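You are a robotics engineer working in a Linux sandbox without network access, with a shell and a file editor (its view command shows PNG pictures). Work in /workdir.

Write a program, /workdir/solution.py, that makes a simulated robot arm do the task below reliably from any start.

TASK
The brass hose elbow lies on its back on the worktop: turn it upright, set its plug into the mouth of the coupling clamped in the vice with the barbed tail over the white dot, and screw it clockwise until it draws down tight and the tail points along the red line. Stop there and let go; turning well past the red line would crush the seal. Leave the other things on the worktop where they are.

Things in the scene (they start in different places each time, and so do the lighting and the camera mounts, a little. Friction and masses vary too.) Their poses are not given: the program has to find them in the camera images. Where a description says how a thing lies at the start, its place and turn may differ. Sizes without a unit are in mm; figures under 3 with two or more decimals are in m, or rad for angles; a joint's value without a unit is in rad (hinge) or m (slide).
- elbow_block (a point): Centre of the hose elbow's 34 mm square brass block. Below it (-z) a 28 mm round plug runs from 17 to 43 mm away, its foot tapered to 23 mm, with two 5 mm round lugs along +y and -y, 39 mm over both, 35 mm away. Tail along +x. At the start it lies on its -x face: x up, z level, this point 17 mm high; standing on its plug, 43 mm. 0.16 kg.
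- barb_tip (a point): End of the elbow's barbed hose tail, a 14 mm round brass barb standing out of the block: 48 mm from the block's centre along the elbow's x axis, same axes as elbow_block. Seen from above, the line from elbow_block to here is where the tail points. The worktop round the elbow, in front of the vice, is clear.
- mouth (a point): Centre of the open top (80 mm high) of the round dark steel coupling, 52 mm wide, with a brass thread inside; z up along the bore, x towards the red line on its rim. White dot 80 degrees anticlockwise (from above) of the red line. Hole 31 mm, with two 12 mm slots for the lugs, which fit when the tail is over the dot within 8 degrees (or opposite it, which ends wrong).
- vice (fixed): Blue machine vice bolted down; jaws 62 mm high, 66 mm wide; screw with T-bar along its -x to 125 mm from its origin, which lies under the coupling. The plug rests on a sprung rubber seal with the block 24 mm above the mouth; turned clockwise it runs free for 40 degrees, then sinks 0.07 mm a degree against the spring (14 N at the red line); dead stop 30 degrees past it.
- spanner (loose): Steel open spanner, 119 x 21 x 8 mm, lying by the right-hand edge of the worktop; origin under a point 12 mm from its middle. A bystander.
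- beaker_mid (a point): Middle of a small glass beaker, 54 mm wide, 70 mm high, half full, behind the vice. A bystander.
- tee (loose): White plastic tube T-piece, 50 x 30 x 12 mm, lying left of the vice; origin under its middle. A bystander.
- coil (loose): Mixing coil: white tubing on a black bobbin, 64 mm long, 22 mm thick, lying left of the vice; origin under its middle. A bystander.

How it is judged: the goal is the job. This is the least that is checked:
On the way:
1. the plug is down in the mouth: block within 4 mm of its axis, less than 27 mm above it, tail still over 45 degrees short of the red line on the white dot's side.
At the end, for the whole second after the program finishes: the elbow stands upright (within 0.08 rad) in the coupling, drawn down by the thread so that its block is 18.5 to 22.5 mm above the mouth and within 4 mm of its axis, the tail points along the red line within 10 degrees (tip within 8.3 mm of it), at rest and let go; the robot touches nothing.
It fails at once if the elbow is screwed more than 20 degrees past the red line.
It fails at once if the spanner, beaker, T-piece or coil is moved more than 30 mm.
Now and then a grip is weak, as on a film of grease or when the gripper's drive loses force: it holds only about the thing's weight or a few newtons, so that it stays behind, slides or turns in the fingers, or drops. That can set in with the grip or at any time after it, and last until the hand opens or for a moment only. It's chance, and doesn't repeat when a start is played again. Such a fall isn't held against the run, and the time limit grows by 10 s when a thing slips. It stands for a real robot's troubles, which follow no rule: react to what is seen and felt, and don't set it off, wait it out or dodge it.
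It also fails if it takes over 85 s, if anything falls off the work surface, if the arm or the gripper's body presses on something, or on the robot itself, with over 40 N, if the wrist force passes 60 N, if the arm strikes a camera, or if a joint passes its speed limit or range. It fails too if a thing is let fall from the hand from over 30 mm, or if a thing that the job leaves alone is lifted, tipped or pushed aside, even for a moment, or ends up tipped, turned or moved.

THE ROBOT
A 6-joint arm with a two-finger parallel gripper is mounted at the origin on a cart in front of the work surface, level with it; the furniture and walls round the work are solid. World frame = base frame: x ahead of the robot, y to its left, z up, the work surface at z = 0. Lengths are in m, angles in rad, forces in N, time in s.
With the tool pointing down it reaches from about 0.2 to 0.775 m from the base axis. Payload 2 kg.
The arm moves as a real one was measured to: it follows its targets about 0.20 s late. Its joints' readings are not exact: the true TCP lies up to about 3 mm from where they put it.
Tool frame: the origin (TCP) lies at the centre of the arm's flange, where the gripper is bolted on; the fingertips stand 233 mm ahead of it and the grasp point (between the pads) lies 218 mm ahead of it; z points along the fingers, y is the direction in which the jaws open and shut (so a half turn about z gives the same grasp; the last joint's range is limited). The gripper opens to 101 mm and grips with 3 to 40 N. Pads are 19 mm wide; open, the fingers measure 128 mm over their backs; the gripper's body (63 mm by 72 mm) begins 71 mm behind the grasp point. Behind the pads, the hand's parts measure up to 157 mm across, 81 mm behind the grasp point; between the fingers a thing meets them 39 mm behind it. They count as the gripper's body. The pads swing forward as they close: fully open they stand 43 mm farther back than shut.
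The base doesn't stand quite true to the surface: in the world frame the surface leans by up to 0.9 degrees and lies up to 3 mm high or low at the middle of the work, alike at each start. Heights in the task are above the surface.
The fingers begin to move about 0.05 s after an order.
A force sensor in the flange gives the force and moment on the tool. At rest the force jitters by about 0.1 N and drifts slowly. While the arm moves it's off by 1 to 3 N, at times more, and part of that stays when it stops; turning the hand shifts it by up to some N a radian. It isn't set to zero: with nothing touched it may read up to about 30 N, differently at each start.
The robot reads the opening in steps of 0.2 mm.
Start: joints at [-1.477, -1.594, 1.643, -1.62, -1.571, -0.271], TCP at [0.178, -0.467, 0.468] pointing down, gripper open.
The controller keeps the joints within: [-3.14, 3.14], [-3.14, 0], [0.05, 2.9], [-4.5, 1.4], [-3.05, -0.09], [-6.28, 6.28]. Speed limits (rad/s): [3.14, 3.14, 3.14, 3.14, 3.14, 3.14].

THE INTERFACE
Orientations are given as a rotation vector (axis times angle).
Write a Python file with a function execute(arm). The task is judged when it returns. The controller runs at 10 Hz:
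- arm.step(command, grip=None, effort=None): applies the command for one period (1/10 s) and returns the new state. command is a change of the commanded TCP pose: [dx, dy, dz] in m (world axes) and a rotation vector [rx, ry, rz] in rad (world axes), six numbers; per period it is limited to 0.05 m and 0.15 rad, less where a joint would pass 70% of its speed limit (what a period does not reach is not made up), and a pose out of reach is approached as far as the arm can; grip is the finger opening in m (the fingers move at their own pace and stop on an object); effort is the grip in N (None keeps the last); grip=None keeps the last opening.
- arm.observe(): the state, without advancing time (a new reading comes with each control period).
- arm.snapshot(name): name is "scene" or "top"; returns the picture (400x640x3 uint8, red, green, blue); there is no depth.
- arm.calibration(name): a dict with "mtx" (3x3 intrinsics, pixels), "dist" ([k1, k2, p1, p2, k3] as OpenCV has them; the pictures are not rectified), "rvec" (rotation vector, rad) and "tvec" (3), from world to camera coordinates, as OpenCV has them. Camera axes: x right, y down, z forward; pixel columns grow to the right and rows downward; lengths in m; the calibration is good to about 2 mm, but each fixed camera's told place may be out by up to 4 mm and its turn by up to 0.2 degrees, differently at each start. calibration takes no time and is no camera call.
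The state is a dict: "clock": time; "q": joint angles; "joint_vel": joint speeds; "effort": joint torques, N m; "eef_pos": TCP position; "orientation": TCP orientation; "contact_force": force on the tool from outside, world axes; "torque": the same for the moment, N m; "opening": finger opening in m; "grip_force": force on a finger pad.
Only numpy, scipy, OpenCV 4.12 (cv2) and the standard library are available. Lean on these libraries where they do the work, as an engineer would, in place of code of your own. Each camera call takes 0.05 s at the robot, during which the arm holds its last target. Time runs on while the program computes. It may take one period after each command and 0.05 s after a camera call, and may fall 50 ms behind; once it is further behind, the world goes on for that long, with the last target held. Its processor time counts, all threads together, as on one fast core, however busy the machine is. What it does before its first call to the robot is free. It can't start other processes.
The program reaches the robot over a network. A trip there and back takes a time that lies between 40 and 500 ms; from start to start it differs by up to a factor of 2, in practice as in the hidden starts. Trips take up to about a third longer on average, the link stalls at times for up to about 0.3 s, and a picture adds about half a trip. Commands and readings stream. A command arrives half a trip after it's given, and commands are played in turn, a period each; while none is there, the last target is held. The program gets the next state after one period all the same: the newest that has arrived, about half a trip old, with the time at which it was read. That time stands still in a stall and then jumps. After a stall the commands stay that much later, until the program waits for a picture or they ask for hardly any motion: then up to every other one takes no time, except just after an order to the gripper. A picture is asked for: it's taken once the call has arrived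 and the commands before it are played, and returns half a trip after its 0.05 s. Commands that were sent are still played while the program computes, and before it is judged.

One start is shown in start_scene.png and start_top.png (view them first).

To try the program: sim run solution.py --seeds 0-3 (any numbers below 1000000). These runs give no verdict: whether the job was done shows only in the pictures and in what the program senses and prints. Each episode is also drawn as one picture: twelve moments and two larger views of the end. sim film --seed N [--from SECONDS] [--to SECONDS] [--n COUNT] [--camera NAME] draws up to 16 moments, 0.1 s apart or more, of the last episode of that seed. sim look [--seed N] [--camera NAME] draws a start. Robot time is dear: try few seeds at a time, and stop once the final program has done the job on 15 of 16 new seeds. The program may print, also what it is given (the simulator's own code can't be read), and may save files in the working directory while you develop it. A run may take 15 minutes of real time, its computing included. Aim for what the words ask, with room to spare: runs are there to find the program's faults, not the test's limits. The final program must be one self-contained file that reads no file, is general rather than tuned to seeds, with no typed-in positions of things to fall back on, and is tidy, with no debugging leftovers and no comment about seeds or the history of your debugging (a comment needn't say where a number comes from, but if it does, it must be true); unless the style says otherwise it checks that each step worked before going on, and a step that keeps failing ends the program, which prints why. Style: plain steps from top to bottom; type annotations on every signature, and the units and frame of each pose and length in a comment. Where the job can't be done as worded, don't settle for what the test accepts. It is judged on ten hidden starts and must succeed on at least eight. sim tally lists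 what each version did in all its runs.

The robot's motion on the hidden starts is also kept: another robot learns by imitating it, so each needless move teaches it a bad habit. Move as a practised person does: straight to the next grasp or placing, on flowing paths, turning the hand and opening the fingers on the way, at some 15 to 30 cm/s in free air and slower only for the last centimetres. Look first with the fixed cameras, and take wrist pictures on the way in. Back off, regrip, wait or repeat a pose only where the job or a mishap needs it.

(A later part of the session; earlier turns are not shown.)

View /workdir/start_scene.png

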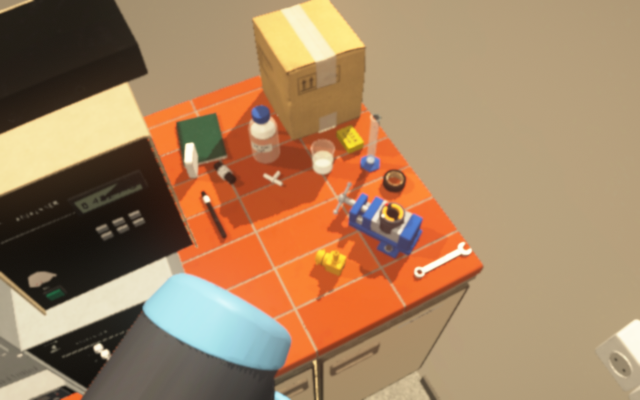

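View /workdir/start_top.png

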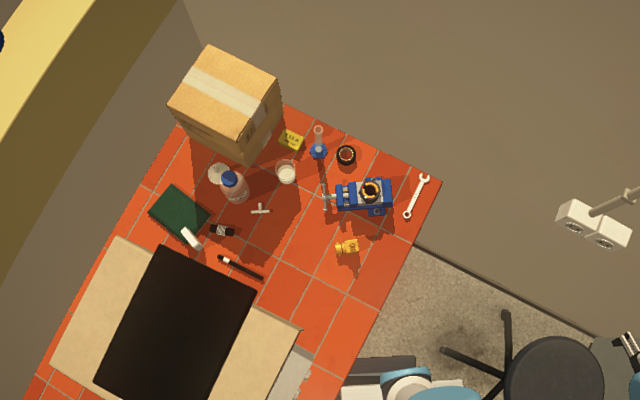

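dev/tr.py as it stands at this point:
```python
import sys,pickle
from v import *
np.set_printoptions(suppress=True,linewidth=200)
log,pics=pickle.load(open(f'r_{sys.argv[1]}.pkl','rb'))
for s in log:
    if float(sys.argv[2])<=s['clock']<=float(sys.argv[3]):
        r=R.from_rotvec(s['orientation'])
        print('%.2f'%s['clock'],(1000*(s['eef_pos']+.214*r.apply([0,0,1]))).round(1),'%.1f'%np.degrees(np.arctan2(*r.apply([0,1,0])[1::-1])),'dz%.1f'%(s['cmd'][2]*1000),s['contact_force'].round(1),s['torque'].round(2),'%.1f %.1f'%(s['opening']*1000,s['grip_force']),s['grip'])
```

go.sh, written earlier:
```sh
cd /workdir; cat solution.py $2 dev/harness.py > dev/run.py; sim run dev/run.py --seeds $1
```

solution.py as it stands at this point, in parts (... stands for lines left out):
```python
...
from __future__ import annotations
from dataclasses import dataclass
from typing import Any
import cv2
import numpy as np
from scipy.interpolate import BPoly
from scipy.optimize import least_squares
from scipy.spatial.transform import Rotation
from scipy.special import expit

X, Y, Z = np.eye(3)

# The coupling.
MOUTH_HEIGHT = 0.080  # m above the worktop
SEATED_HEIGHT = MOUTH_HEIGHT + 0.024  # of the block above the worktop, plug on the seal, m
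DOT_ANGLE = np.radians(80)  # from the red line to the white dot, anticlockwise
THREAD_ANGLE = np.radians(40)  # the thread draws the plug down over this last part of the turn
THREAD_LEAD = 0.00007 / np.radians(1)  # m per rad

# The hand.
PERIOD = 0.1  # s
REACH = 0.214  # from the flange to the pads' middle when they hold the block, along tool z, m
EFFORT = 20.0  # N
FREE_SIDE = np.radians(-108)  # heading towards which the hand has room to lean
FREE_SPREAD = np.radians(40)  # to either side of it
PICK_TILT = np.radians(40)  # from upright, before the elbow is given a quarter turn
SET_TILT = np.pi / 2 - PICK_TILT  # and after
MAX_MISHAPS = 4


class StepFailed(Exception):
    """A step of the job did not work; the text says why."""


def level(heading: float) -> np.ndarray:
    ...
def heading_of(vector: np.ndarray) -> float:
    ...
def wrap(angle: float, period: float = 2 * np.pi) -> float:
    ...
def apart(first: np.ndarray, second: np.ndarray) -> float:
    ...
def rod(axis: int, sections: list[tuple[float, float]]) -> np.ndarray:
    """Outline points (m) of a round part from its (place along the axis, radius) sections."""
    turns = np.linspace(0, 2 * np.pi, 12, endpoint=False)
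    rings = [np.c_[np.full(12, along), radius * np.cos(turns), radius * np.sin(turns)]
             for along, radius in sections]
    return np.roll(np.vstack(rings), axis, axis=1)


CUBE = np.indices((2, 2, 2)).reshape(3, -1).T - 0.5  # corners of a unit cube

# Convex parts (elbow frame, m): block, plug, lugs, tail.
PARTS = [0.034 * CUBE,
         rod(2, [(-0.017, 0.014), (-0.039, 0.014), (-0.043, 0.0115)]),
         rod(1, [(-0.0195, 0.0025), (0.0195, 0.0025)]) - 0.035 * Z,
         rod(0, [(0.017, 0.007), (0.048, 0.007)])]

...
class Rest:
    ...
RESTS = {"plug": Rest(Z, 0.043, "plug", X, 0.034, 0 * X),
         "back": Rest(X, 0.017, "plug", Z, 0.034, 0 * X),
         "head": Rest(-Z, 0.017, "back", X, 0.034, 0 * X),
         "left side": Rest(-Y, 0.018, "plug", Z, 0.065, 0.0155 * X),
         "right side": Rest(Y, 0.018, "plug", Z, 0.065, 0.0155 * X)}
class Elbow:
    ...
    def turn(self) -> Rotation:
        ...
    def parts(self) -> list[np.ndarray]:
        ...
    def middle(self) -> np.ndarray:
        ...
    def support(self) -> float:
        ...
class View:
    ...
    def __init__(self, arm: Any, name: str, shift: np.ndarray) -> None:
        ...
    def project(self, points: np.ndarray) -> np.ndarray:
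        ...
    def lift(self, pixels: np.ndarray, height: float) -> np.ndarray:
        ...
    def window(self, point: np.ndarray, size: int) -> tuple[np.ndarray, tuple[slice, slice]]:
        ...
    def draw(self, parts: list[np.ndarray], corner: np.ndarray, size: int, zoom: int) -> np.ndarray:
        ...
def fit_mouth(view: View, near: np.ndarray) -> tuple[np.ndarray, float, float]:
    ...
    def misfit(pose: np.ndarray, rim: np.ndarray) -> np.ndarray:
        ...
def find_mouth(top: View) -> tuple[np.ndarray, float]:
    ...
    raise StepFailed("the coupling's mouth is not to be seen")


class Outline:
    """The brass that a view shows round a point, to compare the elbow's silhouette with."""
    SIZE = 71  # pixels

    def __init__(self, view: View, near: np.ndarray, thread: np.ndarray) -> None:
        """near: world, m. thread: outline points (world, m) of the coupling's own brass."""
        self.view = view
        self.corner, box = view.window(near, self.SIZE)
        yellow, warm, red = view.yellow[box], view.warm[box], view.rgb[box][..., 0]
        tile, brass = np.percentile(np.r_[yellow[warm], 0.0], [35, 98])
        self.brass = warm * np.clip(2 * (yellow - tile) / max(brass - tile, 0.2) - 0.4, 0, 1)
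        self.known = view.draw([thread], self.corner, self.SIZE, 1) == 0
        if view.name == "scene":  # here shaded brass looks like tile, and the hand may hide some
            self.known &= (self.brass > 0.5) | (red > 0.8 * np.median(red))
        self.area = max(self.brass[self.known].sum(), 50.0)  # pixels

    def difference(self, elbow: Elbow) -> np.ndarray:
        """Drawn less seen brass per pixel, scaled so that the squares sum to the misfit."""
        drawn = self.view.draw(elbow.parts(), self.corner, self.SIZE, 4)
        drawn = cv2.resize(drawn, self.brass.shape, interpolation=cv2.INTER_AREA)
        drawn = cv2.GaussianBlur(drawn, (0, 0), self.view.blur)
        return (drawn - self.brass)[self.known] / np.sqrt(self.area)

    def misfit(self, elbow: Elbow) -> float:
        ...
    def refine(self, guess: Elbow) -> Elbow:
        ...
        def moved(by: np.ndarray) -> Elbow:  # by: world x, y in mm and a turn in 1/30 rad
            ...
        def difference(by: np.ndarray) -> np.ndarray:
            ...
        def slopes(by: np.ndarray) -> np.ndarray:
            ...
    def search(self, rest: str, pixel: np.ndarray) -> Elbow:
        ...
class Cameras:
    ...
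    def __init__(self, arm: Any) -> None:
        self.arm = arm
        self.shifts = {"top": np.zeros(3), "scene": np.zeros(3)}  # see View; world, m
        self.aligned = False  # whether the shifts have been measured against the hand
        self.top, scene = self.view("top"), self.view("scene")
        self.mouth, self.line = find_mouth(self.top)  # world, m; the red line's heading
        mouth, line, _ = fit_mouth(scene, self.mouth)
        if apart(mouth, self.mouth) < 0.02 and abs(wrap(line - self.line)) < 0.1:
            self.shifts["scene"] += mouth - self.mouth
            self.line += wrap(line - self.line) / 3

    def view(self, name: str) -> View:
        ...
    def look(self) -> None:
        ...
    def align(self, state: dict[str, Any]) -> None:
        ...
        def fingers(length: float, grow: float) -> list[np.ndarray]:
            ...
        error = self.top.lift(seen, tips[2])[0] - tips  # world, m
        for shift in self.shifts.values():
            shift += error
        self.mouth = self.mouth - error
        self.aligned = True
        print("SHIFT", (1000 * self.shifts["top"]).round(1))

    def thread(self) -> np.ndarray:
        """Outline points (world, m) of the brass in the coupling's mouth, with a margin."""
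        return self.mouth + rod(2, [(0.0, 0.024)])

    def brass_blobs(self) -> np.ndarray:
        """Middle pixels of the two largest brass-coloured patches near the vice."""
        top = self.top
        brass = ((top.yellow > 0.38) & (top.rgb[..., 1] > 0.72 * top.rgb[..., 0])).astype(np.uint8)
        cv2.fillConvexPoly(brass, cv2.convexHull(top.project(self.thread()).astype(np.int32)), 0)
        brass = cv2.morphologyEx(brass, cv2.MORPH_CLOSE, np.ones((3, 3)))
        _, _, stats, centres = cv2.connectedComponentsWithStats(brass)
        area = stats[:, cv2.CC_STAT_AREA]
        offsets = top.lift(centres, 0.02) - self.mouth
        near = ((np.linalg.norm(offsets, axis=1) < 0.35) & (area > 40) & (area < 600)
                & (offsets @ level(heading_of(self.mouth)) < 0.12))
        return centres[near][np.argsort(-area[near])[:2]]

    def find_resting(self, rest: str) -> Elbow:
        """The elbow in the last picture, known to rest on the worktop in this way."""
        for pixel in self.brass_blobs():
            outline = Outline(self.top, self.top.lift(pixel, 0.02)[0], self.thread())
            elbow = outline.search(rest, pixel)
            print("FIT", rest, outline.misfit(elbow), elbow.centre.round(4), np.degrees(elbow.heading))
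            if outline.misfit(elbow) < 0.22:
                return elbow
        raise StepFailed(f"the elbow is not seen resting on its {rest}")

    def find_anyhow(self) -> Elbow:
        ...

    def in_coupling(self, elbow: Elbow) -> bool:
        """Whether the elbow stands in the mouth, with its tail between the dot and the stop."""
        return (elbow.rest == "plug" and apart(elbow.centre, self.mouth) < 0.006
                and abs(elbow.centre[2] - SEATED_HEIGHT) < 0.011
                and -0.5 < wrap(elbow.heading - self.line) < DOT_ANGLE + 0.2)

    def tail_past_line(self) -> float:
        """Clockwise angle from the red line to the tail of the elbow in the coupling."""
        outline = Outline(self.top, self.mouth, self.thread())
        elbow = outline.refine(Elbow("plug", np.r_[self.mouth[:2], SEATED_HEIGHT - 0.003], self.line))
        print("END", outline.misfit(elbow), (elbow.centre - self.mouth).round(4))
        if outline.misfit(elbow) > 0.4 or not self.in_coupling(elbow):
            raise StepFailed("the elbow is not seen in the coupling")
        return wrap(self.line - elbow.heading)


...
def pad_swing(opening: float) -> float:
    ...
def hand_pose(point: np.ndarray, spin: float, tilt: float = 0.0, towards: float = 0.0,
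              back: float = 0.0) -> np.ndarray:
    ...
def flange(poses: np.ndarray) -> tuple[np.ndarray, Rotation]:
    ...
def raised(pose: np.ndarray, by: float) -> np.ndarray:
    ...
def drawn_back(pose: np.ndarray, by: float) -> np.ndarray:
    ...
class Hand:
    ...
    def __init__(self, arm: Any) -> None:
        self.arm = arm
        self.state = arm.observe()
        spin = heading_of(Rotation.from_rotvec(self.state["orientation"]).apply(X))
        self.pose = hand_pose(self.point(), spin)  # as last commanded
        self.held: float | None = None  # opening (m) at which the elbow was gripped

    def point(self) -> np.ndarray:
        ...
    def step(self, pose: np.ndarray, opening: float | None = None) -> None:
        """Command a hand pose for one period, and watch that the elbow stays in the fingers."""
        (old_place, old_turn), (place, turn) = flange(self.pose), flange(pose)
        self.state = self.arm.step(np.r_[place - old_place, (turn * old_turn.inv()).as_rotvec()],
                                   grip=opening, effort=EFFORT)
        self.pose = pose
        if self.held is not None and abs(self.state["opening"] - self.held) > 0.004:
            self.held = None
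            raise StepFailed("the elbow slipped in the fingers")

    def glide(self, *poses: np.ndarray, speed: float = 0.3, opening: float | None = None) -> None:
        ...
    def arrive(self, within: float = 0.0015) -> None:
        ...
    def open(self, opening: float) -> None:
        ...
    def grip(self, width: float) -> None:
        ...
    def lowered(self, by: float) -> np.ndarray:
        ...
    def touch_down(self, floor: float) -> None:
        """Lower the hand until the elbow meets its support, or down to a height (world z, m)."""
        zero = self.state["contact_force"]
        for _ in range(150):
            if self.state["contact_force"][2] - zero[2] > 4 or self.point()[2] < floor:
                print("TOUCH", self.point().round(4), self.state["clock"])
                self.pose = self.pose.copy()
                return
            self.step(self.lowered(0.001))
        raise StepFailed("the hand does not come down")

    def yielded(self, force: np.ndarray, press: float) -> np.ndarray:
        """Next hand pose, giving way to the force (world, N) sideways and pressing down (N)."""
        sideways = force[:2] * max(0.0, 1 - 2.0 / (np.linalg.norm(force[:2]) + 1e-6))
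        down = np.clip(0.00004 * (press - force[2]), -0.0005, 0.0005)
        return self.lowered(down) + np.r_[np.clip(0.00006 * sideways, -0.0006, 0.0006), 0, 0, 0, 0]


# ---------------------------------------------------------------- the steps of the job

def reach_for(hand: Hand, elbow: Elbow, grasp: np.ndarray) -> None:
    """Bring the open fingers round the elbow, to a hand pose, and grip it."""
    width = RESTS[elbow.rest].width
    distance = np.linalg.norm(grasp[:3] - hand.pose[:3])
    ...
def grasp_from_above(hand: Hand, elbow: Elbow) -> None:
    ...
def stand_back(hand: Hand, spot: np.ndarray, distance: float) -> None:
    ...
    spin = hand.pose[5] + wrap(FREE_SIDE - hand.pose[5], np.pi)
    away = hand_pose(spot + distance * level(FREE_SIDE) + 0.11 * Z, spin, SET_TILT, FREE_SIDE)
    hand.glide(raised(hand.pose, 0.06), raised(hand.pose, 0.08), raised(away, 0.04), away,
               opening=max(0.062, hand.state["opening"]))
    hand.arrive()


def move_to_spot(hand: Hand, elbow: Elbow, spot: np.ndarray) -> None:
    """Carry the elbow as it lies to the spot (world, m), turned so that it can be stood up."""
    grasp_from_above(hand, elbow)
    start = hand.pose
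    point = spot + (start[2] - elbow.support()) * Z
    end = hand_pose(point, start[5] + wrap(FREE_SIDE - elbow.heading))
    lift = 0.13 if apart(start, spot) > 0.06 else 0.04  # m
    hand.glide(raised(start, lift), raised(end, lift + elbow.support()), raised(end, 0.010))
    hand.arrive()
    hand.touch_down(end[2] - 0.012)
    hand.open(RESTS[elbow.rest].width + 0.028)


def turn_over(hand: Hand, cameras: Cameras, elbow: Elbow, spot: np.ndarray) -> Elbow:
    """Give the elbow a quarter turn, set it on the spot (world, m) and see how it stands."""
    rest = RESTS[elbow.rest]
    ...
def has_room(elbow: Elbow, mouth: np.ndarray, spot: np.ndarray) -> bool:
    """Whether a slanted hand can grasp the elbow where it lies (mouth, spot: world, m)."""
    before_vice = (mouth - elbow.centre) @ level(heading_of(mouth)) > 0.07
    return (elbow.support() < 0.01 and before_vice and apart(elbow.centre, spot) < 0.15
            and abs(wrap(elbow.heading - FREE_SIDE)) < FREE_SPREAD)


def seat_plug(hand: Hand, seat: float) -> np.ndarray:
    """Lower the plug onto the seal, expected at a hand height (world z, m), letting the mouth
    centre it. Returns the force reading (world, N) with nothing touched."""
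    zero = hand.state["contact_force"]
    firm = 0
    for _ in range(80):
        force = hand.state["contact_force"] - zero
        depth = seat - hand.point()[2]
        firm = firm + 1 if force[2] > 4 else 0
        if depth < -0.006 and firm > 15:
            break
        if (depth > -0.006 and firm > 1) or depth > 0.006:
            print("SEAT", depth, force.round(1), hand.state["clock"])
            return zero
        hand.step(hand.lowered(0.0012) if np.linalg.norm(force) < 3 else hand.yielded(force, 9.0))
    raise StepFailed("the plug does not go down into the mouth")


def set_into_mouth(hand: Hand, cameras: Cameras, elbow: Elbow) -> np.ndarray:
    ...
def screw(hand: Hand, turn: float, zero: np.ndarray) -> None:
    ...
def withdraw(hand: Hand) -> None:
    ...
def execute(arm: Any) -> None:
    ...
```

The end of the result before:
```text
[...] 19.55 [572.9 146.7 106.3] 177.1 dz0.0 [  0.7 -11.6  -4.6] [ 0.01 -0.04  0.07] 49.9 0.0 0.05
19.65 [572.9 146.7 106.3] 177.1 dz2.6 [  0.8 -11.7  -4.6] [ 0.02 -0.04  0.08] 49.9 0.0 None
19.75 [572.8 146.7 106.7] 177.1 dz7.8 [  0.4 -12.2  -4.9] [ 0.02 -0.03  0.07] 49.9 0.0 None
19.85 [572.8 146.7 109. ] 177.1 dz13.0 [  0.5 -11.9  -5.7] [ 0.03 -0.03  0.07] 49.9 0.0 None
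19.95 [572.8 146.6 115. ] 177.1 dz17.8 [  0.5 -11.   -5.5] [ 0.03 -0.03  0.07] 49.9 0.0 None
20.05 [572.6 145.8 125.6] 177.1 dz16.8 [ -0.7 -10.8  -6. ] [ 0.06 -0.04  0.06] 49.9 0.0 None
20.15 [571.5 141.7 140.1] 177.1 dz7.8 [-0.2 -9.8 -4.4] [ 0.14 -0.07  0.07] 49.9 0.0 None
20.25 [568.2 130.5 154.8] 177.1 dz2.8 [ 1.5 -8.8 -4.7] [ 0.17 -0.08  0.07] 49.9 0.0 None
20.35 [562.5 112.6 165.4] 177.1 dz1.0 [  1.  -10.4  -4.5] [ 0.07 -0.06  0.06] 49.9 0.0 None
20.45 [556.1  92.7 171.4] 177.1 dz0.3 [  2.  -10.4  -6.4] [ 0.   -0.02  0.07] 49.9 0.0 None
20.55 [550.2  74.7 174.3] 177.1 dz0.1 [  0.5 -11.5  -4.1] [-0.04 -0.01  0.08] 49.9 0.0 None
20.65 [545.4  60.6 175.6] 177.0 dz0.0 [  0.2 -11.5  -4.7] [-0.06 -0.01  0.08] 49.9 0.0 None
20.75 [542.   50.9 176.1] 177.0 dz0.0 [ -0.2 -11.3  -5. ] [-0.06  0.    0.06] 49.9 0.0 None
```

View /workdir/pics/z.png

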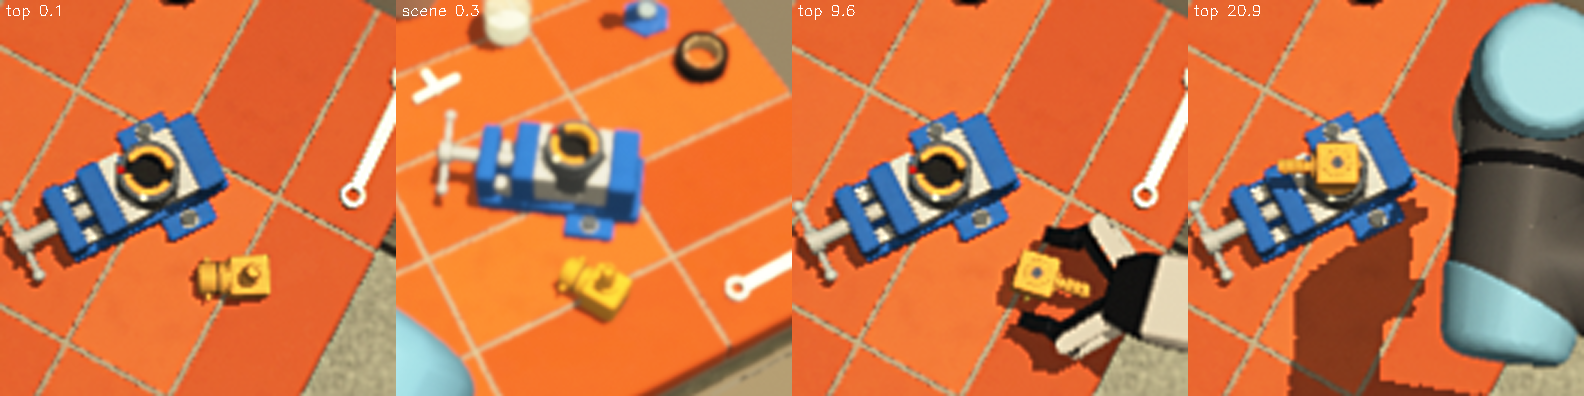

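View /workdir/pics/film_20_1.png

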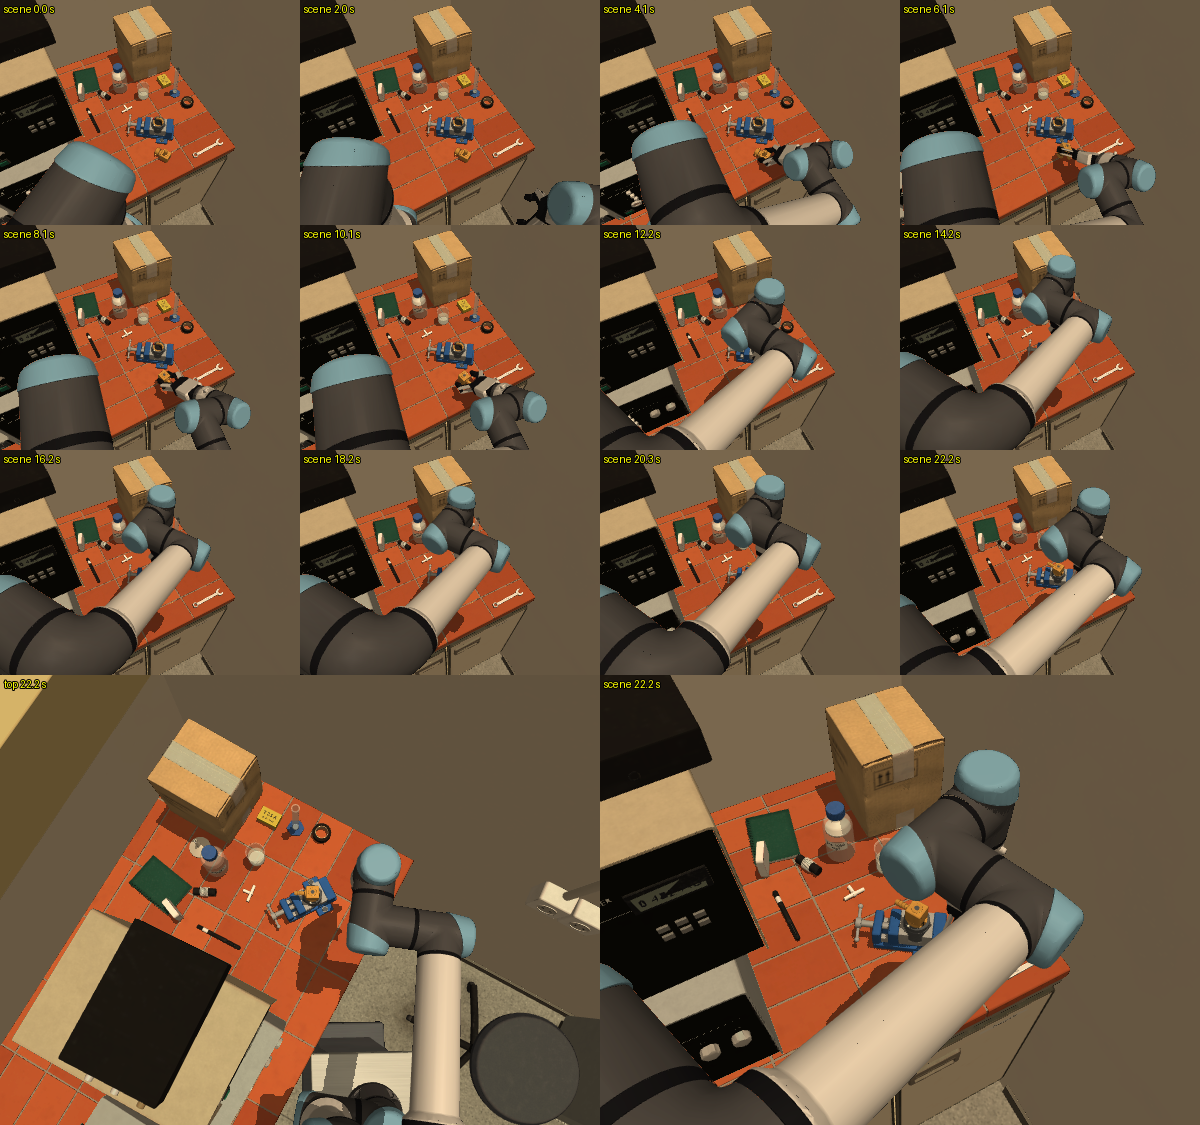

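```bash
cd /workdir/dev; cat > rep.py <<'E'
import sys,pickle,importlib
sys.path.insert(0,'/workdir')
import solution as S, numpy as np, cv2
class Fake:
    def __init__(s,k): s.log,s.p=pickle.load(open(f'/workdir/dev/r_{k}.pkl','rb'));s.i=-1
    def snapshot(s,n):
        s.i+=1
        while s.p[s.i][0]!=n: s.i+=1
        return s.p[s.i][1]
    def calibration(s,n): return s.p[s.i][2]
    def observe(s): return s.p[s.i][3]
def res(o,e):
    D=np.zeros(o.brass.shape);D[o.known]=o.difference(e)*np.sqrt(o.area);return np.vstack([o.brass[15:-15,15:-15]*255,D[15:-15,15:-15]*127+128])
if __name__=='__main__':
  ims=[]
  for k in (1,2,3):
    a=Fake(k);c=S.Cameras(a);e=c.find_resting('back');ims.append(res(S.Outline(c.top,e.centre,c.thread()),e))
    c.look();c.align(a.observe());e=c.find_resting('plug');o=S.Outline(c.top,e.centre,c.thread());ims.append(res(o,e))
    print([(r,round(o.misfit(o.search(r,c.brass_blobs()[0])),2)) for r in S.RESTS])
    c.look();o=S.Outline(c.top,c.mouth,c.thread());e=o.refine(S.Elbow('plug',c.mouth+[0,0,.021],c.line));ims.append(res(o,e))
  cv2.imwrite('../pics/z.png',cv2.resize(np.hstack(ims).astype('u1'),None,fx=4.4,fy=4.4,interpolation=0))
E
python3 rep.py
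```

View /workdir/pics/z.png

```text
FIT back 0.045910805801406634 [0.4881 0.068  0.017 ] 270.56344005200117
ALIGN 0.07891315
SHIFT [-4.1  4.8  0. ]
FIT plug 0.11714706812790228 [0.4908 0.0695 0.043 ] 251.5928715611985
[('plug', 0.12), ('back', 0.35), ('head', 0.12), ('left side', 0.53), ('right side', 0.53)]
FIT back 0.03856997140154912 [0.4717 0.1298 0.017 ] 239.35278750501797
ALIGN 0.062937096
SHIFT [ 1.7 -0.4  0. ]
FIT plug 0.10729973712457352 [0.504  0.1317 0.043 ] 251.51202761035736
[('plug', 0.11), ('back', 0.34), ('head', 0.11), ('left side', 0.54), ('right side', 0.52)]
FIT back 0.04793901919995902 [0.4779 0.1212 0.017 ] 246.4651449154401
ALIGN 0.08922856
SHIFT [ 2.6  0.3 -0. ]
FIT plug 0.12711873083471031 [0.4911 0.1214 0.043 ] 250.8224775861733
[('plug', 0.13), ('back', 0.38), ('head', 0.13), ('left side', 0.57), ('right side', 0.56)]
```

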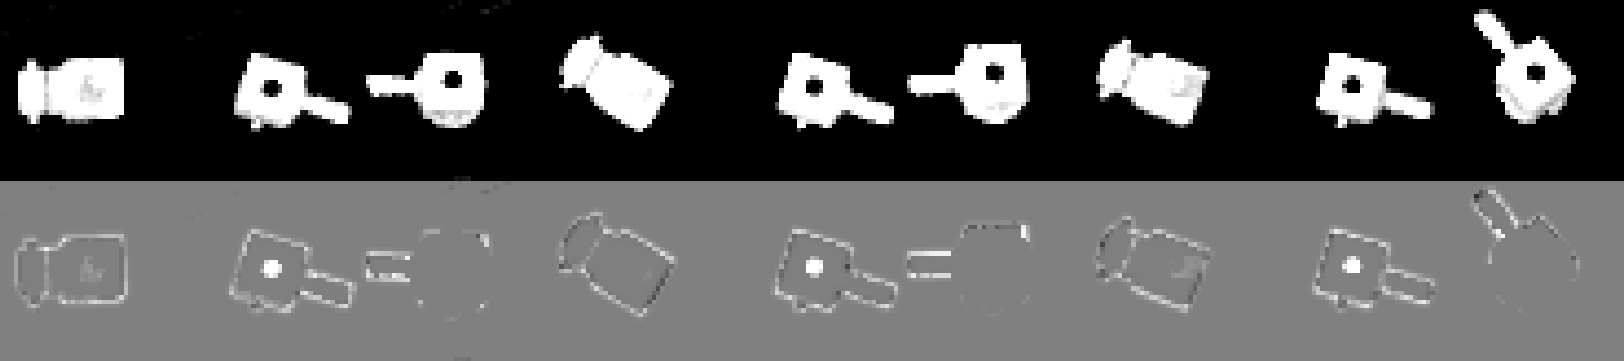

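```bash
cd /workdir/dev; python3 tr.py 3 13.8 21.2
```

```text
13.89 [614.5  97.6 135.6] -156.7 dz0.0 [ -0.6  -3.9 -16.7] [ 0.1  -0.26  0.06] 33.6 18.7 None
13.99 [615.1  97.5 133.9] -157.4 dz0.0 [ -0.7  -3.8 -17.3] [ 0.11 -0.26  0.05] 33.6 18.7 None
14.09 [615.3  97.5 133.2] -157.6 dz-1.2 [ -0.2  -4.2 -17.1] [ 0.1  -0.25  0.05] 33.6 18.7 None
14.19 [615.4  97.5 132.9] -157.7 dz-1.2 [ -0.4  -3.9 -16.6] [ 0.11 -0.24  0.06] 33.6 18.7 None
14.29 [615.5  97.5 132.1] -157.8 dz-0.5 [ -0.3  -3.8 -17.5] [ 0.11 -0.25  0.05] 33.6 18.7 None
14.39 [615.5  97.4 131.2] -157.8 dz-0.8 [ -0.2  -4.1 -16.9] [ 0.1  -0.24  0.05] 33.6 18.7 None
14.49 [615.5  97.5 130.4] -157.8 dz-0.9 [  0.1  -4.  -16.7] [ 0.09 -0.24  0.06] 33.6 18.7 None
14.59 [615.5  97.5 129.6] -157.8 dz-0.8 [ -0.4  -3.3 -16.4] [ 0.1  -0.23  0.05] 33.6 18.7 None
14.69 [615.5  97.5 128.7] -157.8 dz-0.8 [  0.2  -3.8 -16.7] [ 0.1  -0.24  0.06] 33.6 18.7 None
14.79 [615.5  97.4 127.9] -157.8 dz-0.9 [ -0.5  -4.7 -16.2] [-0.13 -0.27  0.06] 33.6 18.7 None
14.89 [615.6  97.2 127.3] -157.8 dz-0.8 [ -0.2  -5.6 -14.5] [-0.6  -0.3   0.06] 33.6 18.9 None
14.99 [615.8  97.  126.7] -157.8 dz-0.3 [ -0.5  -7.4 -12.5] [-1.13 -0.31  0.05] 33.6 19.1 None
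15.09 [615.9  96.7 126.1] -157.8 dz-0.2 [ -1.2  -8.1 -10.7] [-1.62 -0.26  0.05] 33.6 19.2 None
15.19 [615.9  96.6 125.8] -157.8 dz-0.1 [-1.1 -9.3 -9.7] [-1.9  -0.19  0.07] 33.6 19.3 None
15.29 [616.   96.4 125.6] -157.8 dz-0.1 [-1.2 -9.9 -8.9] [-2.   -0.16  0.06] 33.6 19.4 None
15.39 [616.   96.3 125.4] -157.8 dz-0.0 [-0.8 -9.6 -9.2] [-2.   -0.2   0.06] 33.6 19.4 None
15.49 [615.7  96.3 124.9] -157.8 dz-0.0 [  0.3  -8.3 -15.2] [-1.64 -0.58  0.05] 33.6 18.3 None
15.59 [615.7  96.1 124.6] -157.8 dz-0.3 [  0.2  -7.6 -15.3] [-1.46 -0.63  0.04] 33.6 18.3 None
15.69 [615.6  96.  124.5] -157.8 dz-0.3 [  0.3  -6.9 -15.5] [-1.23 -0.6   0.05] 33.6 18.4 None
15.79 [615.6  96.  124.3] -157.8 dz-0.3 [ -0.1  -6.6 -15.4] [-1.07 -0.54  0.05] 33.6 18.4 None
15.89 [615.6  95.9 124.1] -157.8 dz-0.3 [ -0.   -6.  -15.6] [-0.95 -0.51  0.05] 33.6 18.4 None
15.99 [615.6  95.8 123.8] -157.8 dz-1.2 [ -0.3  -6.  -15.5] [-0.87 -0.48  0.05] 33.6 18.4 None
16.09 [615.6  95.8 123.4] -157.8 dz-1.2 [ -0.4  -5.4 -15.2] [-0.83 -0.45  0.05] 33.6 18.4 None
16.19 [615.6  95.8 122.6] -157.8 dz-0.4 [  0.3  -5.8 -15.5] [-0.83 -0.46  0.05] 33.6 18.4 None
16.29 [615.6  95.8 121.7] -157.8 dz-0.8 [  0.7  -6.5 -16. ] [-0.85 -0.47  0.06] 33.6 18.4 None
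16.39 [615.6  95.7 121. ] -157.8 dz-0.3 [  0.4  -6.9 -16. ] [-0.86 -0.48  0.06] 33.6 18.4 None
16.49 [615.6  95.7 120.3] -157.8 dz-0.3 [  0.8  -6.8 -16.3] [-0.86 -0.47  0.06] 33.6 18.4 None
16.59 [615.7  95.7 119.8] -157.8 dz-0.3 [  0.7  -6.5 -15.9] [-0.83 -0.46  0.06] 33.6 18.4 None
16.69 [615.7  95.7 119.4] -157.8 dz-0.3 [  0.4  -6.5 -16.3] [-0.76 -0.44  0.06] 33.6 18.4 None
16.79 [615.7  95.6 119.1] -157.8 dz-0.3 [  0.3  -6.5 -16.5] [-0.68 -0.42  0.06] 33.6 18.4 None
16.89 [615.7  95.6 118.7] -157.8 dz-1.2 [ -0.1  -6.6 -16.3] [-0.62 -0.39  0.06] 33.6 18.4 None
16.99 [615.7  95.6 118.3] -157.8 dz-1.1 [  0.3  -6.3 -16.5] [-0.56 -0.38  0.06] 33.6 18.4 None
17.09 [615.7  95.6 117.5] -157.8 dz-0.4 [  0.1  -5.9 -16.5] [-0.56 -0.38  0.06] 33.6 18.4 None
17.19 [615.7  95.6 116.5] -157.8 dz-0.8 [ -0.3  -6.3 -16.8] [-0.58 -0.4   0.06] 33.6 18.4 None
17.29 [615.7  95.6 115.8] -157.8 dz-0.9 [  0.   -5.9 -16.8] [-0.59 -0.38  0.07] 33.6 18.4 None
17.39 [615.7  95.6 115.1] -157.8 dz-0.7 [ -0.2  -5.9 -16.5] [-0.6  -0.38  0.06] 33.6 18.4 None
17.49 [615.7  95.6 114.2] -157.8 dz-0.8 [  0.2  -6.5 -17.2] [-0.61 -0.39  0.07] 33.6 18.4 None
17.59 [615.7  95.5 113.4] -157.8 dz-0.8 [  0.7  -6.3 -16.8] [-0.63 -0.4   0.07] 33.6 18.4 None
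17.69 [615.7  95.5 112.7] -157.8 dz-0.8 [  0.1  -6.5 -16.6] [-0.64 -0.39  0.07] 33.6 18.4 None
17.79 [615.7  95.5 111.8] -157.8 dz-0.8 [ -0.3  -6.5 -16.5] [-0.66 -0.4   0.06] 33.6 18.4 None
17.89 [615.7  95.5 111.1] -157.8 dz-0.8 [ -0.2  -6.3 -16.7] [-0.67 -0.4   0.06] 33.6 18.4 None
17.99 [615.7  95.5 110.3] -157.8 dz-0.8 [ -0.2  -6.5 -16.2] [-0.69 -0.4   0.06] 33.6 18.4 None
18.08 [615.7  95.5 109.5] -157.8 dz-0.8 [  0.3  -6.4 -15.7] [-0.71 -0.38  0.06] 33.6 18.4 None
18.19 [615.8  95.5 108.8] -157.8 dz-0.3 [ -0.5  -6.7 -12.6] [-0.77  0.04  0.06] 33.6 18.7 None
18.29 [615.8  95.5 108.3] -157.8 dz-0.2 [ -1.8  -6.4 -10. ] [-0.79  0.41  0.07] 33.6 19.0 None
18.39 [615.8  95.4 107.9] -157.8 dz0.1 [-2.8 -6.2 -8.7] [-0.77  0.68  0.07] 33.6 19.2 None
18.49 [615.8  95.4 107.7] -157.9 dz0.1 [-3.4 -6.1 -7.8] [-0.73  0.82  0.08] 33.6 19.3 None
18.59 [615.8  95.4 107.7] -158.2 dz0.2 [-3.6 -5.9 -8.3] [-0.68  0.87  0.1 ] 33.6 19.4 None
18.69 [615.8  95.4 107.7] -159.1 dz0.2 [-1.9 -6.6 -7.9] [-0.58  0.54  0.11] 33.6 19.3 None
18.79 [615.8  95.4 107.9] -160.7 dz0.2 [-1.4 -5.1 -8.9] [-0.51  0.27  0.1 ] 33.6 19.2 None
18.89 [615.8  95.3 108. ] -162.9 dz0.1 [ -1.   -5.3 -10.7] [-0.44  0.12  0.09] 33.6 19.2 None
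18.97 [615.8  95.3 108.1] -165.1 dz0.1 [ -1.5  -4.6 -11. ] [-0.42  0.11  0.08] 33.6 19.1 None
18.97 [615.8  95.3 108.1] -165.1 dz0.1 [ -1.5  -4.6 -11. ] [-0.42  0.11  0.08] 33.6 19.1 None
19.19 [615.6  95.2 108.3] -173.1 dz0.1 [ -1.9  -5.9 -11.3] [-0.53  0.23  0.09] 33.6 19.1 None
19.29 [615.6  95.3 108.3] -175.3 dz0.0 [ -1.6  -6.4 -11.1] [-0.51  0.23  0.09] 33.6 19.0 None
19.39 [615.6  95.3 108.3] -178.6 dz0.0 [ -1.8  -6.  -12.1] [-0.53  0.28  0.11] 33.6 19.0 None
19.49 [615.6  95.2 108.3] 177.0 dz-0.4 [ -2.2  -6.6 -12.2] [-0.6   0.37  0.1 ] 33.6 19.0 None
19.59 [615.5  95.2 108.4] 171.9 dz-0.4 [ -3.7  -6.8 -11.9] [-0.6   0.45  0.11] 33.6 19.0 None
19.69 [615.5  95.2 108.4] 166.4 dz-0.4 [ -3.3  -7.6 -12. ] [-0.6   0.48  0.11] 33.6 19.0 None
19.79 [615.5  95.2 108.2] 160.8 dz-0.3 [ -3.6  -6.  -10.3] [-0.56  0.58  0.1 ] 33.6 19.0 None
19.89 [615.5  95.2 108. ] 155.3 dz-0.2 [ -5.2  -5.7 -10.2] [-0.58  0.7   0.1 ] 33.6 19.2 None
19.99 [615.5  95.1 107.7] 149.8 dz-0.2 [-4.2 -7.2 -9.1] [-0.5   0.73  0.11] 33.6 19.2 None
20.09 [615.5  95.1 107.5] 144.6 dz-0.1 [-4.4 -5.3 -7.8] [-0.36  0.66  0.12] 33.6 19.4 None
20.19 [615.4  95.  107.3] 139.8 dz-0.0 [-3.9 -5.1 -6.8] [-0.29  0.72  0.11] 33.6 19.5 None
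20.29 [615.4  95.  107.2] 135.4 dz0.1 [-4.  -6.  -6.8] [-0.19  0.56  0.12] 33.6 19.6 None
20.39 [615.4  95.  107. ] 131.6 dz0.1 [-2.7 -4.1 -7.4] [-0.    0.27  0.11] 33.6 19.6 None
20.49 [615.2  95.  107. ] 128.4 dz0.2 [-2.4 -3.5 -8.2] [-0.02  0.11  0.12] 33.6 19.5 None
20.59 [615.1  94.9 106.9] 125.8 dz0.0 [-2.6 -4.3 -9.2] [-0.06  0.1   0.13] 33.6 19.4 None
20.69 [615.   94.8 106.9] 124.0 dz0.0 [ -2.   -3.9 -10.6] [-0.09  0.08  0.13] 33.6 19.3 None
20.79 [614.9  94.8 106.9] 123.0 dz0.0 [ -2.7  -3.9 -10.8] [-0.11  0.04  0.14] 33.6 19.2 None
20.89 [614.8  94.8 106.9] 122.5 dz0.0 [ -2.7  -4.8 -11.1] [-0.11  0.01  0.13] 33.6 19.1 0.05
20.99 [614.6  94.8 106.6] 122.3 dz0.0 [ -2.   -4.8 -15.9] [-0.18 -0.1   0.06] 39.7 0.0 0.05
21.09 [614.6  94.8 106.5] 122.3 dz0.0 [ -1.8  -4.1 -15.8] [-0.17 -0.12  0.06] 49.8 0.0 0.05
21.19 [614.6  94.8 106.5] 122.2 dz2.6 [ -1.7  -4.3 -15.8] [-0.17 -0.13  0.05] 49.9 0.0 None
```

```bash
cd /workdir; python3 - <<'E'
s=open('solution.py').read()
def rep(a,b):
    global s
    assert s.count(a)==1,a
    s=s.replace(a,b)
def between(a,b,new):
    global s
    i=s.index(a);j=s.index(b,i) if b else len(s);s=s[:i]+new+s[j:]
rep('''         rod(0, [(0.017, 0.007), (0.048, 0.007)])]
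''','''         rod(0, [(0.017, 0.0065), (0.048, 0.0065)])]
GREY_SPOT = rod(2, [(0.017, 0.005)])  # on the block's top face
''')
between('    def __init__(self, view: View, near: np.ndarray, thread','        self.view = view','''    def __init__(self, view: View, near: np.ndarray, mouth: np.ndarray) -> None:
        """near, mouth: world, m. The brass ring in the mouth is left out of the comparison."""
''')
rep('''        self.known = view.draw([thread], self.corner, self.SIZE, 1) == 0
''','''        outer, inner = (view.draw([mouth + rod(2, [(0.0, radius)])], self.corner, self.SIZE, 1)
                        for radius in (0.022, 0.011))
        self.known = outer == inner
''')
rep('''        drawn = cv2.resize(drawn, self''','''        if elbow.rest == "plug":
            spot = elbow.centre + elbow.turn().apply(GREY_SPOT)
            drawn -= self.view.draw([spot], self.corner, self.SIZE, 4)
        drawn = cv2.resize(drawn, self''')
between('    def thread(self)','    def brass_blobs','')
rep('''        cv2.fillConvexPoly(brass, cv2.convexHull(top.project(self.thread()).astype(np.int32)), 0)
''','')
rep('(area > 40) & (area < 600)','(area > 120) & (area < 600)')
s=s.replace('self.thread()','self.mouth')
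between('    def tail_past_line','# ------','''    def find_screwed_in(self) -> Elbow:
        """The elbow in the last picture, known to be in the coupling near the red line."""
        above, aslant = (Outline(view, self.mouth, self.mouth)
                         for view in (self.top, self.view("scene")))
        elbow = above.refine(Elbow("plug", np.r_[self.mouth[:2], TIGHT_HEIGHT], self.line))
        down, on_lugs = (aslant.misfit(Elbow("plug", np.r_[self.mouth[:2], height], elbow.heading))
                         for height in (TIGHT_HEIGHT, ON_LUGS_HEIGHT))
        print("END", above.misfit(elbow), (elbow.centre - self.mouth).round(4), np.degrees(wrap(elbow.heading-self.line)), down, on_lugs, aslant.area)
        if above.misfit(elbow) > 0.3 or not self.in_coupling(elbow) or on_lugs < 0.6 * down:
            raise StepFailed("the elbow is not seen down in the coupling")
        return elbow


''')
rep('''DOT_ANGLE =''','''TIGHT_HEIGHT = MOUTH_HEIGHT + 0.021  # the same, drawn down at the red line
ON_LUGS_HEIGHT = MOUTH_HEIGHT + 0.0375  # the same, with the lugs lying on the rim
DOT_ANGLE =''')
rep('''MAX_MISHAPS = 4
''','''
LINE_TOLERANCE = np.radians(6)  # between the tail and the red line when the job is done
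MAX_MISHAPS = 4
''')
rep('''                self.pose = self.pose.copy()
''','')
between('def seat_plug',None,'''def seat_plug(hand: Hand, seat: float, zero: np.ndarray) -> bool:
    """Lower the plug onto the seal, letting the mouth centre it; False if it stops short.
    seat: the hand's expected height there (world z, m). zero: force (world, N) in free air."""
    heights = []  # of the hand while it has been pressing, world z, m
    for _ in range(100):
        force, height = hand.state["contact_force"] - zero, hand.point()[2]
        heights = heights + [height] if force[2] > 4 else []
        if len(heights) > 1 and height < seat + 0.005:
            print("SEAT", seat - height, force.round(1), hand.state["clock"])
            return True
        if len(heights) > 9 and heights[-9] - height < 0.0003:
            return False
        if height < seat - 0.006:
            raise StepFailed("the elbow slides up in the fingers")
        free = force[2] < 2.5 and np.linalg.norm(force) < 4
        hand.step(hand.yielded(force, np.inf if free else 10.0))
    return False


def set_into_mouth(hand: Hand, cameras: Cameras, elbow: Elbow) -> np.ndarray:
    """Carry the gripped, standing elbow into the mouth with its tail over the dot.
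    Returns the force reading (world, N) with nothing touched."""
    start = hand.pose
    spin = start[5] + wrap(cameras.line + DOT_ANGLE - elbow.heading)
    rim = hand_pose(cameras.mouth + start[2] * Z, spin)  # the plug's foot level with the mouth
    hand.glide(raised(start, 0.135), raised(rim, 0.045), raised(rim, 0.005))
    hand.arrive()
    zero = hand.state["contact_force"]
    sides = iter(np.radians([0, 60, 120, 180, 240, 300]))
    while not seat_plug(hand, start[2] + SEATED_HEIGHT - elbow.centre[2], zero):
        side = next(sides, None)
        if side is None or abs(hand.point()[2] - rim[2]) > 0.004:
            raise StepFailed("the plug does not go down into the mouth")
        print("The plug's foot is on the rim; trying beside that place.")
        beside = rim + np.r_[0.0045 * level(side), 0, 0, 0]
        hand.glide(raised(hand.pose, 0.008), raised(beside, 0.004), raised(beside, 0.003))
        hand.arrive()
    print("MOVED", (1000 * (hand.pose - rim)[:2]).round(1), np.degrees(cameras.line + DOT_ANGLE))
    return zero


def screw(hand: Hand, turn: float, zero: np.ndarray) -> None:
    """Turn clockwise by an angle to the red line, following the thread down.
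    zero is the force reading (world, N) with nothing touched."""
    count = int(abs(turn) / 0.07) + 3
    left = turn * (1 + np.cos(np.linspace(0, np.pi, count + 1))) / 2  # angle still to turn
    for before, after in zip(left, np.r_[left[1:], 0.0]):
        force = hand.state["contact_force"] - zero
        if np.linalg.norm(force) > 35:
            raise StepFailed("the elbow jams in the thread")
        sink = THREAD_LEAD * (min(before, THREAD_ANGLE) - min(after, THREAD_ANGLE))
        hand.step(hand.yielded(force, 4.0) - [0, 0, sink, 0, 0, before - after])
    for _ in range(2):  # the arm follows late
        hand.step(hand.pose)


def withdraw(hand: Hand) -> None:
    """Let go, and move the hand up and out of the cameras' way."""
    hand.open(0.050)
    away = raised(hand.pose, 0.07) + np.r_[0.12 * level(FREE_SIDE), 0, 0, 0]
    hand.glide(raised(hand.pose, 0.05), raised(hand.pose, 0.07), away)
    hand.arrive(0.01)


def put_down(hand: Hand, mouth: np.ndarray, spot: np.ndarray) -> None:
    """After a mishap, set down whatever is still in the fingers (mouth, spot: world, m)."""
    hand.held = None
    for _ in range(4):  # lets the fingers close if they are empty
        hand.step(hand.pose)
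    plugged_in = apart(hand.pose, mouth) < 0.010 and hand.point()[2] < ON_LUGS_HEIGHT + 0.007
    if hand.gripping and hand.state["opening"] > 0.004 and not plugged_in:
        if hand.pose[2] > 0.08:
            above = np.r_[spot + 0.075 * Z, hand.pose[3:]]
            hand.glide(raised(hand.pose, 0.05), raised(above, 0.13), above, speed=0.15)
        hand.arrive(0.004)
        hand.touch_down(0.025)
        hand.open(0.075)
    elif hand.gripping:
        hand.open(0.062)


def look_again(hand: Hand, cameras: Cameras, spot: np.ndarray) -> Elbow:
    """Find the elbow after a mishap, from a second place if the hand hides it (spot: world, m)."""
    try:
        stand_back(hand, spot, 0.08)
        cameras.look()
        if not cameras.aligned:
            cameras.align(hand.arm.observe())
        return cameras.find_anyhow()
    except StepFailed:
        stand_back(hand, spot, 0.22)
        cameras.look()
        return cameras.find_anyhow()


def fit_elbow(hand: Hand, cameras: Cameras, elbow: Elbow, spot: np.ndarray) -> Elbow:
    """Do what is left of the job from where the elbow is; returns how it is seen to end up.
    spot: the place on the worktop (world, m) where it is stood up."""
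    # Stand it on its plug.
    while not cameras.in_coupling(elbow) and (elbow.rest != "plug" or elbow.support() > 0.01):
        if has_room(elbow, cameras.mouth, spot):
            elbow = turn_over(hand, cameras, elbow, spot)
        else:
            elbow = move_to_spot(hand, cameras, elbow, spot)

    # Take it from above and seat it on the seal.
    grasp_from_above(hand, elbow)
    if cameras.in_coupling(elbow):
        zero, turn = hand.state["contact_force"], wrap(elbow.heading - cameras.line)
        if turn > THREAD_ANGLE and not seat_plug(hand, hand.pose[2], zero):
            raise StepFailed("the plug does not go down onto the seal")
    else:
        zero, turn = set_into_mouth(hand, cameras, elbow), DOT_ANGLE

    # Screw it to the red line, let go and look.
    screw(hand, turn, zero)
    withdraw(hand)
    cameras.look()
    return cameras.find_screwed_in()


def do_job(arm: Any) -> None:
    """Find the things and fit the elbow, taking the job up again after a mishap."""
    hand, cameras = Hand(arm), Cameras(arm)
    elbow = cameras.find_resting("back")
    offset = (elbow.centre - cameras.mouth) * [1, 1, 0]  # world, m
    spot = cameras.mouth * [1, 1, 0] + offset * min(1.0, 0.13 / np.linalg.norm(offset))

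    for _ in range(1 + MAX_MISHAPS):
        try:
            elbow = fit_elbow(hand, cameras, elbow, spot)
        except StepFailed as why:
            print(f"Mishap at {hand.state['clock']:.1f} s: {why}.")
            put_down(hand, cameras.mouth, spot)
            elbow = look_again(hand, cameras, spot)
        short = wrap(elbow.heading - cameras.line)
        if cameras.in_coupling(elbow) and abs(short) < LINE_TOLERANCE:
            print(f"Done: the tail is seen {np.degrees(abs(short)):.1f} degrees off the red line.")
            return
    raise StepFailed(f"the elbow is still not screwed in after {1 + MAX_MISHAPS} tries")


def execute(arm: Any) -> None:
    try:
        do_job(arm)
    except StepFailed as why:
        print(f"Stopped: {why}.")
''')
between('    def yielded','# -------','''    def yielded(self, force: np.ndarray, press: float) -> np.ndarray:
        """Next hand pose, giving way to a force (world, N) sideways and pressing down (N)."""
        sideways = force[:2] * max(0.0, 1 - 2.0 / (np.linalg.norm(force[:2]) + 1e-6))
        down = np.clip(0.00005 * (press - force[2]), -0.0005, 0.0012)
        return self.lowered(down) + np.r_[np.clip(0.00007 * sideways, -0.0006, 0.0006), 0, 0, 0, 0]


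''')
rep('''        self.held: float | None''','''        self.gripping = False  # whether the fingers were last told to shut
        self.held: float | None''')
rep('''        self.pose = pose
''','''        self.pose = pose
        if opening is not None:
            self.gripping = opening == 0
''')
rep('''def move_to_spot(hand: Hand, elbow: Elbow, spot: np.ndarray) -> None:''','''def move_to_spot(hand: Hand, cameras: Cameras, elbow: Elbow, spot: np.ndarray) -> Elbow:''')
rep('''    hand.touch_down(end[2] - 0.012)
    hand.open(RESTS[elbow.rest].width + 0.028)
''','''    hand.touch_down(end[2] - 0.012)
    hand.open(RESTS[elbow.rest].width + 0.028)
    hand.glide(hand_pose(hand.pose[:3], end[5], PICK_TILT, FREE_SIDE))
    hand.arrive(0.0005)
    cameras.look()
    return cameras.find_resting(elbow.rest)
''')
open('solution.py','w').write(s)
E
sh dev/go.sh 3-10
```

```text
seed 3: ran (31.29 s, 0.57 s of it while the program computed)
  peaks (forces smoothed over 0.04 s; joint_speed as a share of its limit): {'wrist_N': 23.18, 'joint_speed': 0.44}
  printed:
    FIT back 0.0697743883794564 [0.5159 0.0182 0.017 ] 258.2755163318949
    TOUCH [0.5271 0.0234 0.051 ] 7.8333
    ALIGN 0.10382126
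    SHIFT [-0.9 -0.8 -0. ]
    FIT plug 0.07028427401178862 [0.5312 0.0292 0.043 ] 251.4471976765295
    Mishap at 17.2 s: the elbow slides up in the fingers.
    ANY plug 0.10869727144900251 0.14619635106600098 [0.6276 0.116  0.098 ] 134.83297418285247
    ANY back 0.513731254535174 0.2893201700456306 [0.6289 0.1153 0.092 ] 318.0602813978473
    ANY head 0.16763793298853036 0.22645733111528993 [0.6282 0.1158 0.092 ] 133.69840668678427
    ANY left side 0.9378716004439273 0.248584467440976 [0.6214 0.11   0.093 ] 208.5684369477191
    ANY right side 0.9664915986713933 0.3411863685612301 [0.6343 0.1216 0.093 ] 58.05232874133185
    SEAT 0.001423205620172202 [-2.9 -0.5  7. ] 25.6167
    END 0.09213778340796584 [ 0.0001 -0.0001  0.021 ] -0.43166660152323977 0.08456456039772017 0.4393627909384856 294.6735026243058
    Done: the tail is seen 0.4 degrees off the red line.
    log 7
seed 4: ran (23.53 s, 0.17 s of it while the program computed)
  peaks (forces smoothed over 0.04 s; joint_speed as a share of its limit): {'wrist_N': 17.96, 'joint_speed': 0.44}
  printed:
    FIT back 0.07703486699213019 [0.5172 0.091  0.017 ] 260.6348155164155
    TOUCH [0.515  0.0844 0.0488] 8.9667
    ALIGN 0.056654412
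    SHIFT [-6.3  0.6 -0. ]
    FIT plug 0.09870349549048821 [0.5197 0.0929 0.043 ] 250.3673318145667
    SEAT 0.0012377834050302239 [-2.5 -1.4  7.5] 17.7833
    MOVED [ 0.1 -1.9] 123.23123149984234
    END 0.1150011906433531 [-0.0009  0.0011  0.021 ] 0.6724857772344509 0.1522749035269967 0.44166072162190784 251.96816918664135
    Done: the tail is seen 0.7 degrees off the red line.
    log 5
seed 5: ran (23.07 s, 0.17 s of it while the program computed)
  peaks (forces smoothed over 0.04 s; joint_speed as a share of its limit): {'wrist_N': 23.41, 'joint_speed': 0.43}
  printed:
    FIT back 0.05127461497016543 [0.4133 0.0943 0.017 ] 243.76492050451847
    TOUCH [0.4747 0.0896 0.0484] 8.7917
    ALIGN 0.057621893
    SHIFT [-2.6  0.6  0. ]
    FIT plug 0.07357045053421458 [0.4798 0.0975 0.043 ] 250.04739631051078
    SEAT 0.0009910344745562572 [-1.5 -1.   5. ] 17.2917
    MOVED [0. 0.] 116.15738943680479
    END 0.11221119573283711 [-0.0006  0.0014  0.021 ] 1.2742050509012242 0.14520424907433382 0.5389029080719111 267.3397057732463
    Done: the tail is seen 1.3 degrees off the red line.
    log 6
seed 6: ran (21.06 s, 0.23 s of it while the program computed)
  peaks (forces smoothed over 0.04 s; joint_speed as a share of its limit): {'wrist_N': 18.11, 'joint_speed': 0.44}
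  printed:
    FIT back 0.09834000836940324 [0.4677 0.0599 0.017 ] 281.2762927094138
    TOUCH [0.4858 0.0648 0.0498] 8.0583
    ALIGN 0.086189955
    SHIFT [ 0.9 -1.3 -0. ]
    FIT plug 0.11156337401715505 [0.4909 0.0761 0.043 ] 250.2721810820114
    SEAT -0.0031820865322110814 [-1.8 -0.1  8.2] 15.3833
    MOVED [0. 0.] 145.45078932880153
    END 0.21835740336101409 [-0.002  -0.0002  0.021 ] 3.514870963156998 0.22234513287117263 0.7036173133772298 259.4243028130522
    Done: the tail is seen 3.5 degrees off the red line.
    log 4
seed 7: ran (22.69 s, 0.15 s of it while the program computed)
  peaks (forces smoothed over 0.04 s; joint_speed as a share of its limit): {'wrist_N': 23.07, 'joint_speed': 0.49}
  printed:
    FIT back 0.05282720501294956 [0.4852 0.0518 0.017 ] 244.9815623337033
    TOUCH [0.4928 0.0577 0.0465] 8.6167
    ALIGN 0.118297786
    SHIFT [0.  2.1 0. ]
    FIT plug 0.05825374293343864 [0.4975 0.0642 0.043 ] 251.32506285326258
    SEAT 0.001237907840426239 [-2.4 -1.   7.9] 16.8167
    MOVED [-0. -0.] 186.3514617726917
    END 0.12993761359128608 [-0.0005 -0.0004  0.021 ] 1.2225299072890492 0.07556178114353769 0.8117871650820269 234.1067438914036
    Done: the tail is seen 1.2 degrees off the red line.
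    log 8
seed 8: ran (23.15 s, 0.17 s of it while the program computed)
  peaks (forces smoothed over 0.04 s; joint_speed as a share of its limit): {'wrist_N': 19.3, 'joint_speed': 0.45}
  printed:
    FIT back 0.08655687962207695 [0.424 0.112 0.017] 264.6730947134876
    TOUCH [0.4455 0.1185 0.0488] 9.2083
    ALIGN 0.086783335
    SHIFT [-1.9 -1.9 -0. ]
    FIT plug 0.11167254834120975 [0.4496 0.1278 0.043 ] 251.73537502672997
    SEAT -0.000972507712869608 [-2. -2.  8.] 17.35
    MOVED [ 0.7 -1.7] 160.17856800651674
    END 0.15115090164913472 [-0.0022  0.0005  0.021 ] -0.47804909865761663 0.16740907521025727 0.7555885017836157 227.07691990995863
    Done: the tail is seen 0.5 degrees off the red line.
    log 10
seed 9: ran (21.9 s, 0.16 s of it while the program computed)
  peaks (forces smoothed over 0.04 s; joint_speed as a share of its limit): {'wrist_N': 23.08, 'joint_speed': 0.45}
  printed:
    FIT back 0.04680290152326418 [0.4561 0.0521 0.017 ] 230.32722773769427
    TOUCH [0.4906 0.0677 0.0444] 9.1417
    ALIGN 0.08310066
    SHIFT [4.7 1.6 0. ]
    FIT plug 0.07928571172544224 [0.4946 0.0758 0.043 ] 251.89188378676928
    SEAT 0.0010806292995790279 [-2.3 -1.2  8.3] 16.275
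    MOVED [ 0. -0.] 209.74769200515118
    END 0.20254554062384283 [-0.0009  0.0003  0.021 ] 0.27948020256490974 0.13119841439451232 0.7154037215600333 281.41897035142114
    Done: the tail is seen 0.3 degrees off the red line.
    log 9
seed 10: ran (22.04 s, 0.17 s of it while the program computed)
  peaks (forces smoothed over 0.04 s; joint_speed as a share of its limit): {'wrist_N': 15.98, 'joint_speed': 0.43}
  printed:
    FIT back 0.06797420727052139 [0.4137 0.0861 0.017 ] 241.52587012784653
    TOUCH [0.4856 0.0727 0.0458] 8.8583
    ALIGN 0.0671263
    SHIFT [-0.8  3.5  0. ]
    FIT plug 0.09253663093206936 [0.4932 0.0914 0.043 ] 251.5799689984465
    SEAT 0.0012073801150999652 [-2.8  0.2  6.9] 16.3
    MOVED [0. 0.] 187.08080925412472
    END 0.11239277061981717 [-0.0008 -0.0005  0.021 ] 1.345880970112954 0.16624839841644176 0.8585627156691501 255.00610972171785
    Done: the tail is seen 1.3 degrees off the red line.
    log 11
seed 3 drawn, picture: /workdir/pics/film_28_3.png
seed 4 drawn, picture: /workdir/pics/film_28_4.png
seed 5 drawn, picture: /workdir/pics/film_28_5.png
seed 6 drawn, picture: /workdir/pics/film_28_6.png
seed 7 drawn, picture: /workdir/pics/film_28_7.png
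seed 8 drawn, picture: /workdir/pics/film_28_8.png
seed 9 drawn, picture: /workdir/pics/film_28_9.png
seed 10 drawn, picture: /workdir/pics/film_28_10.png
8 run
```

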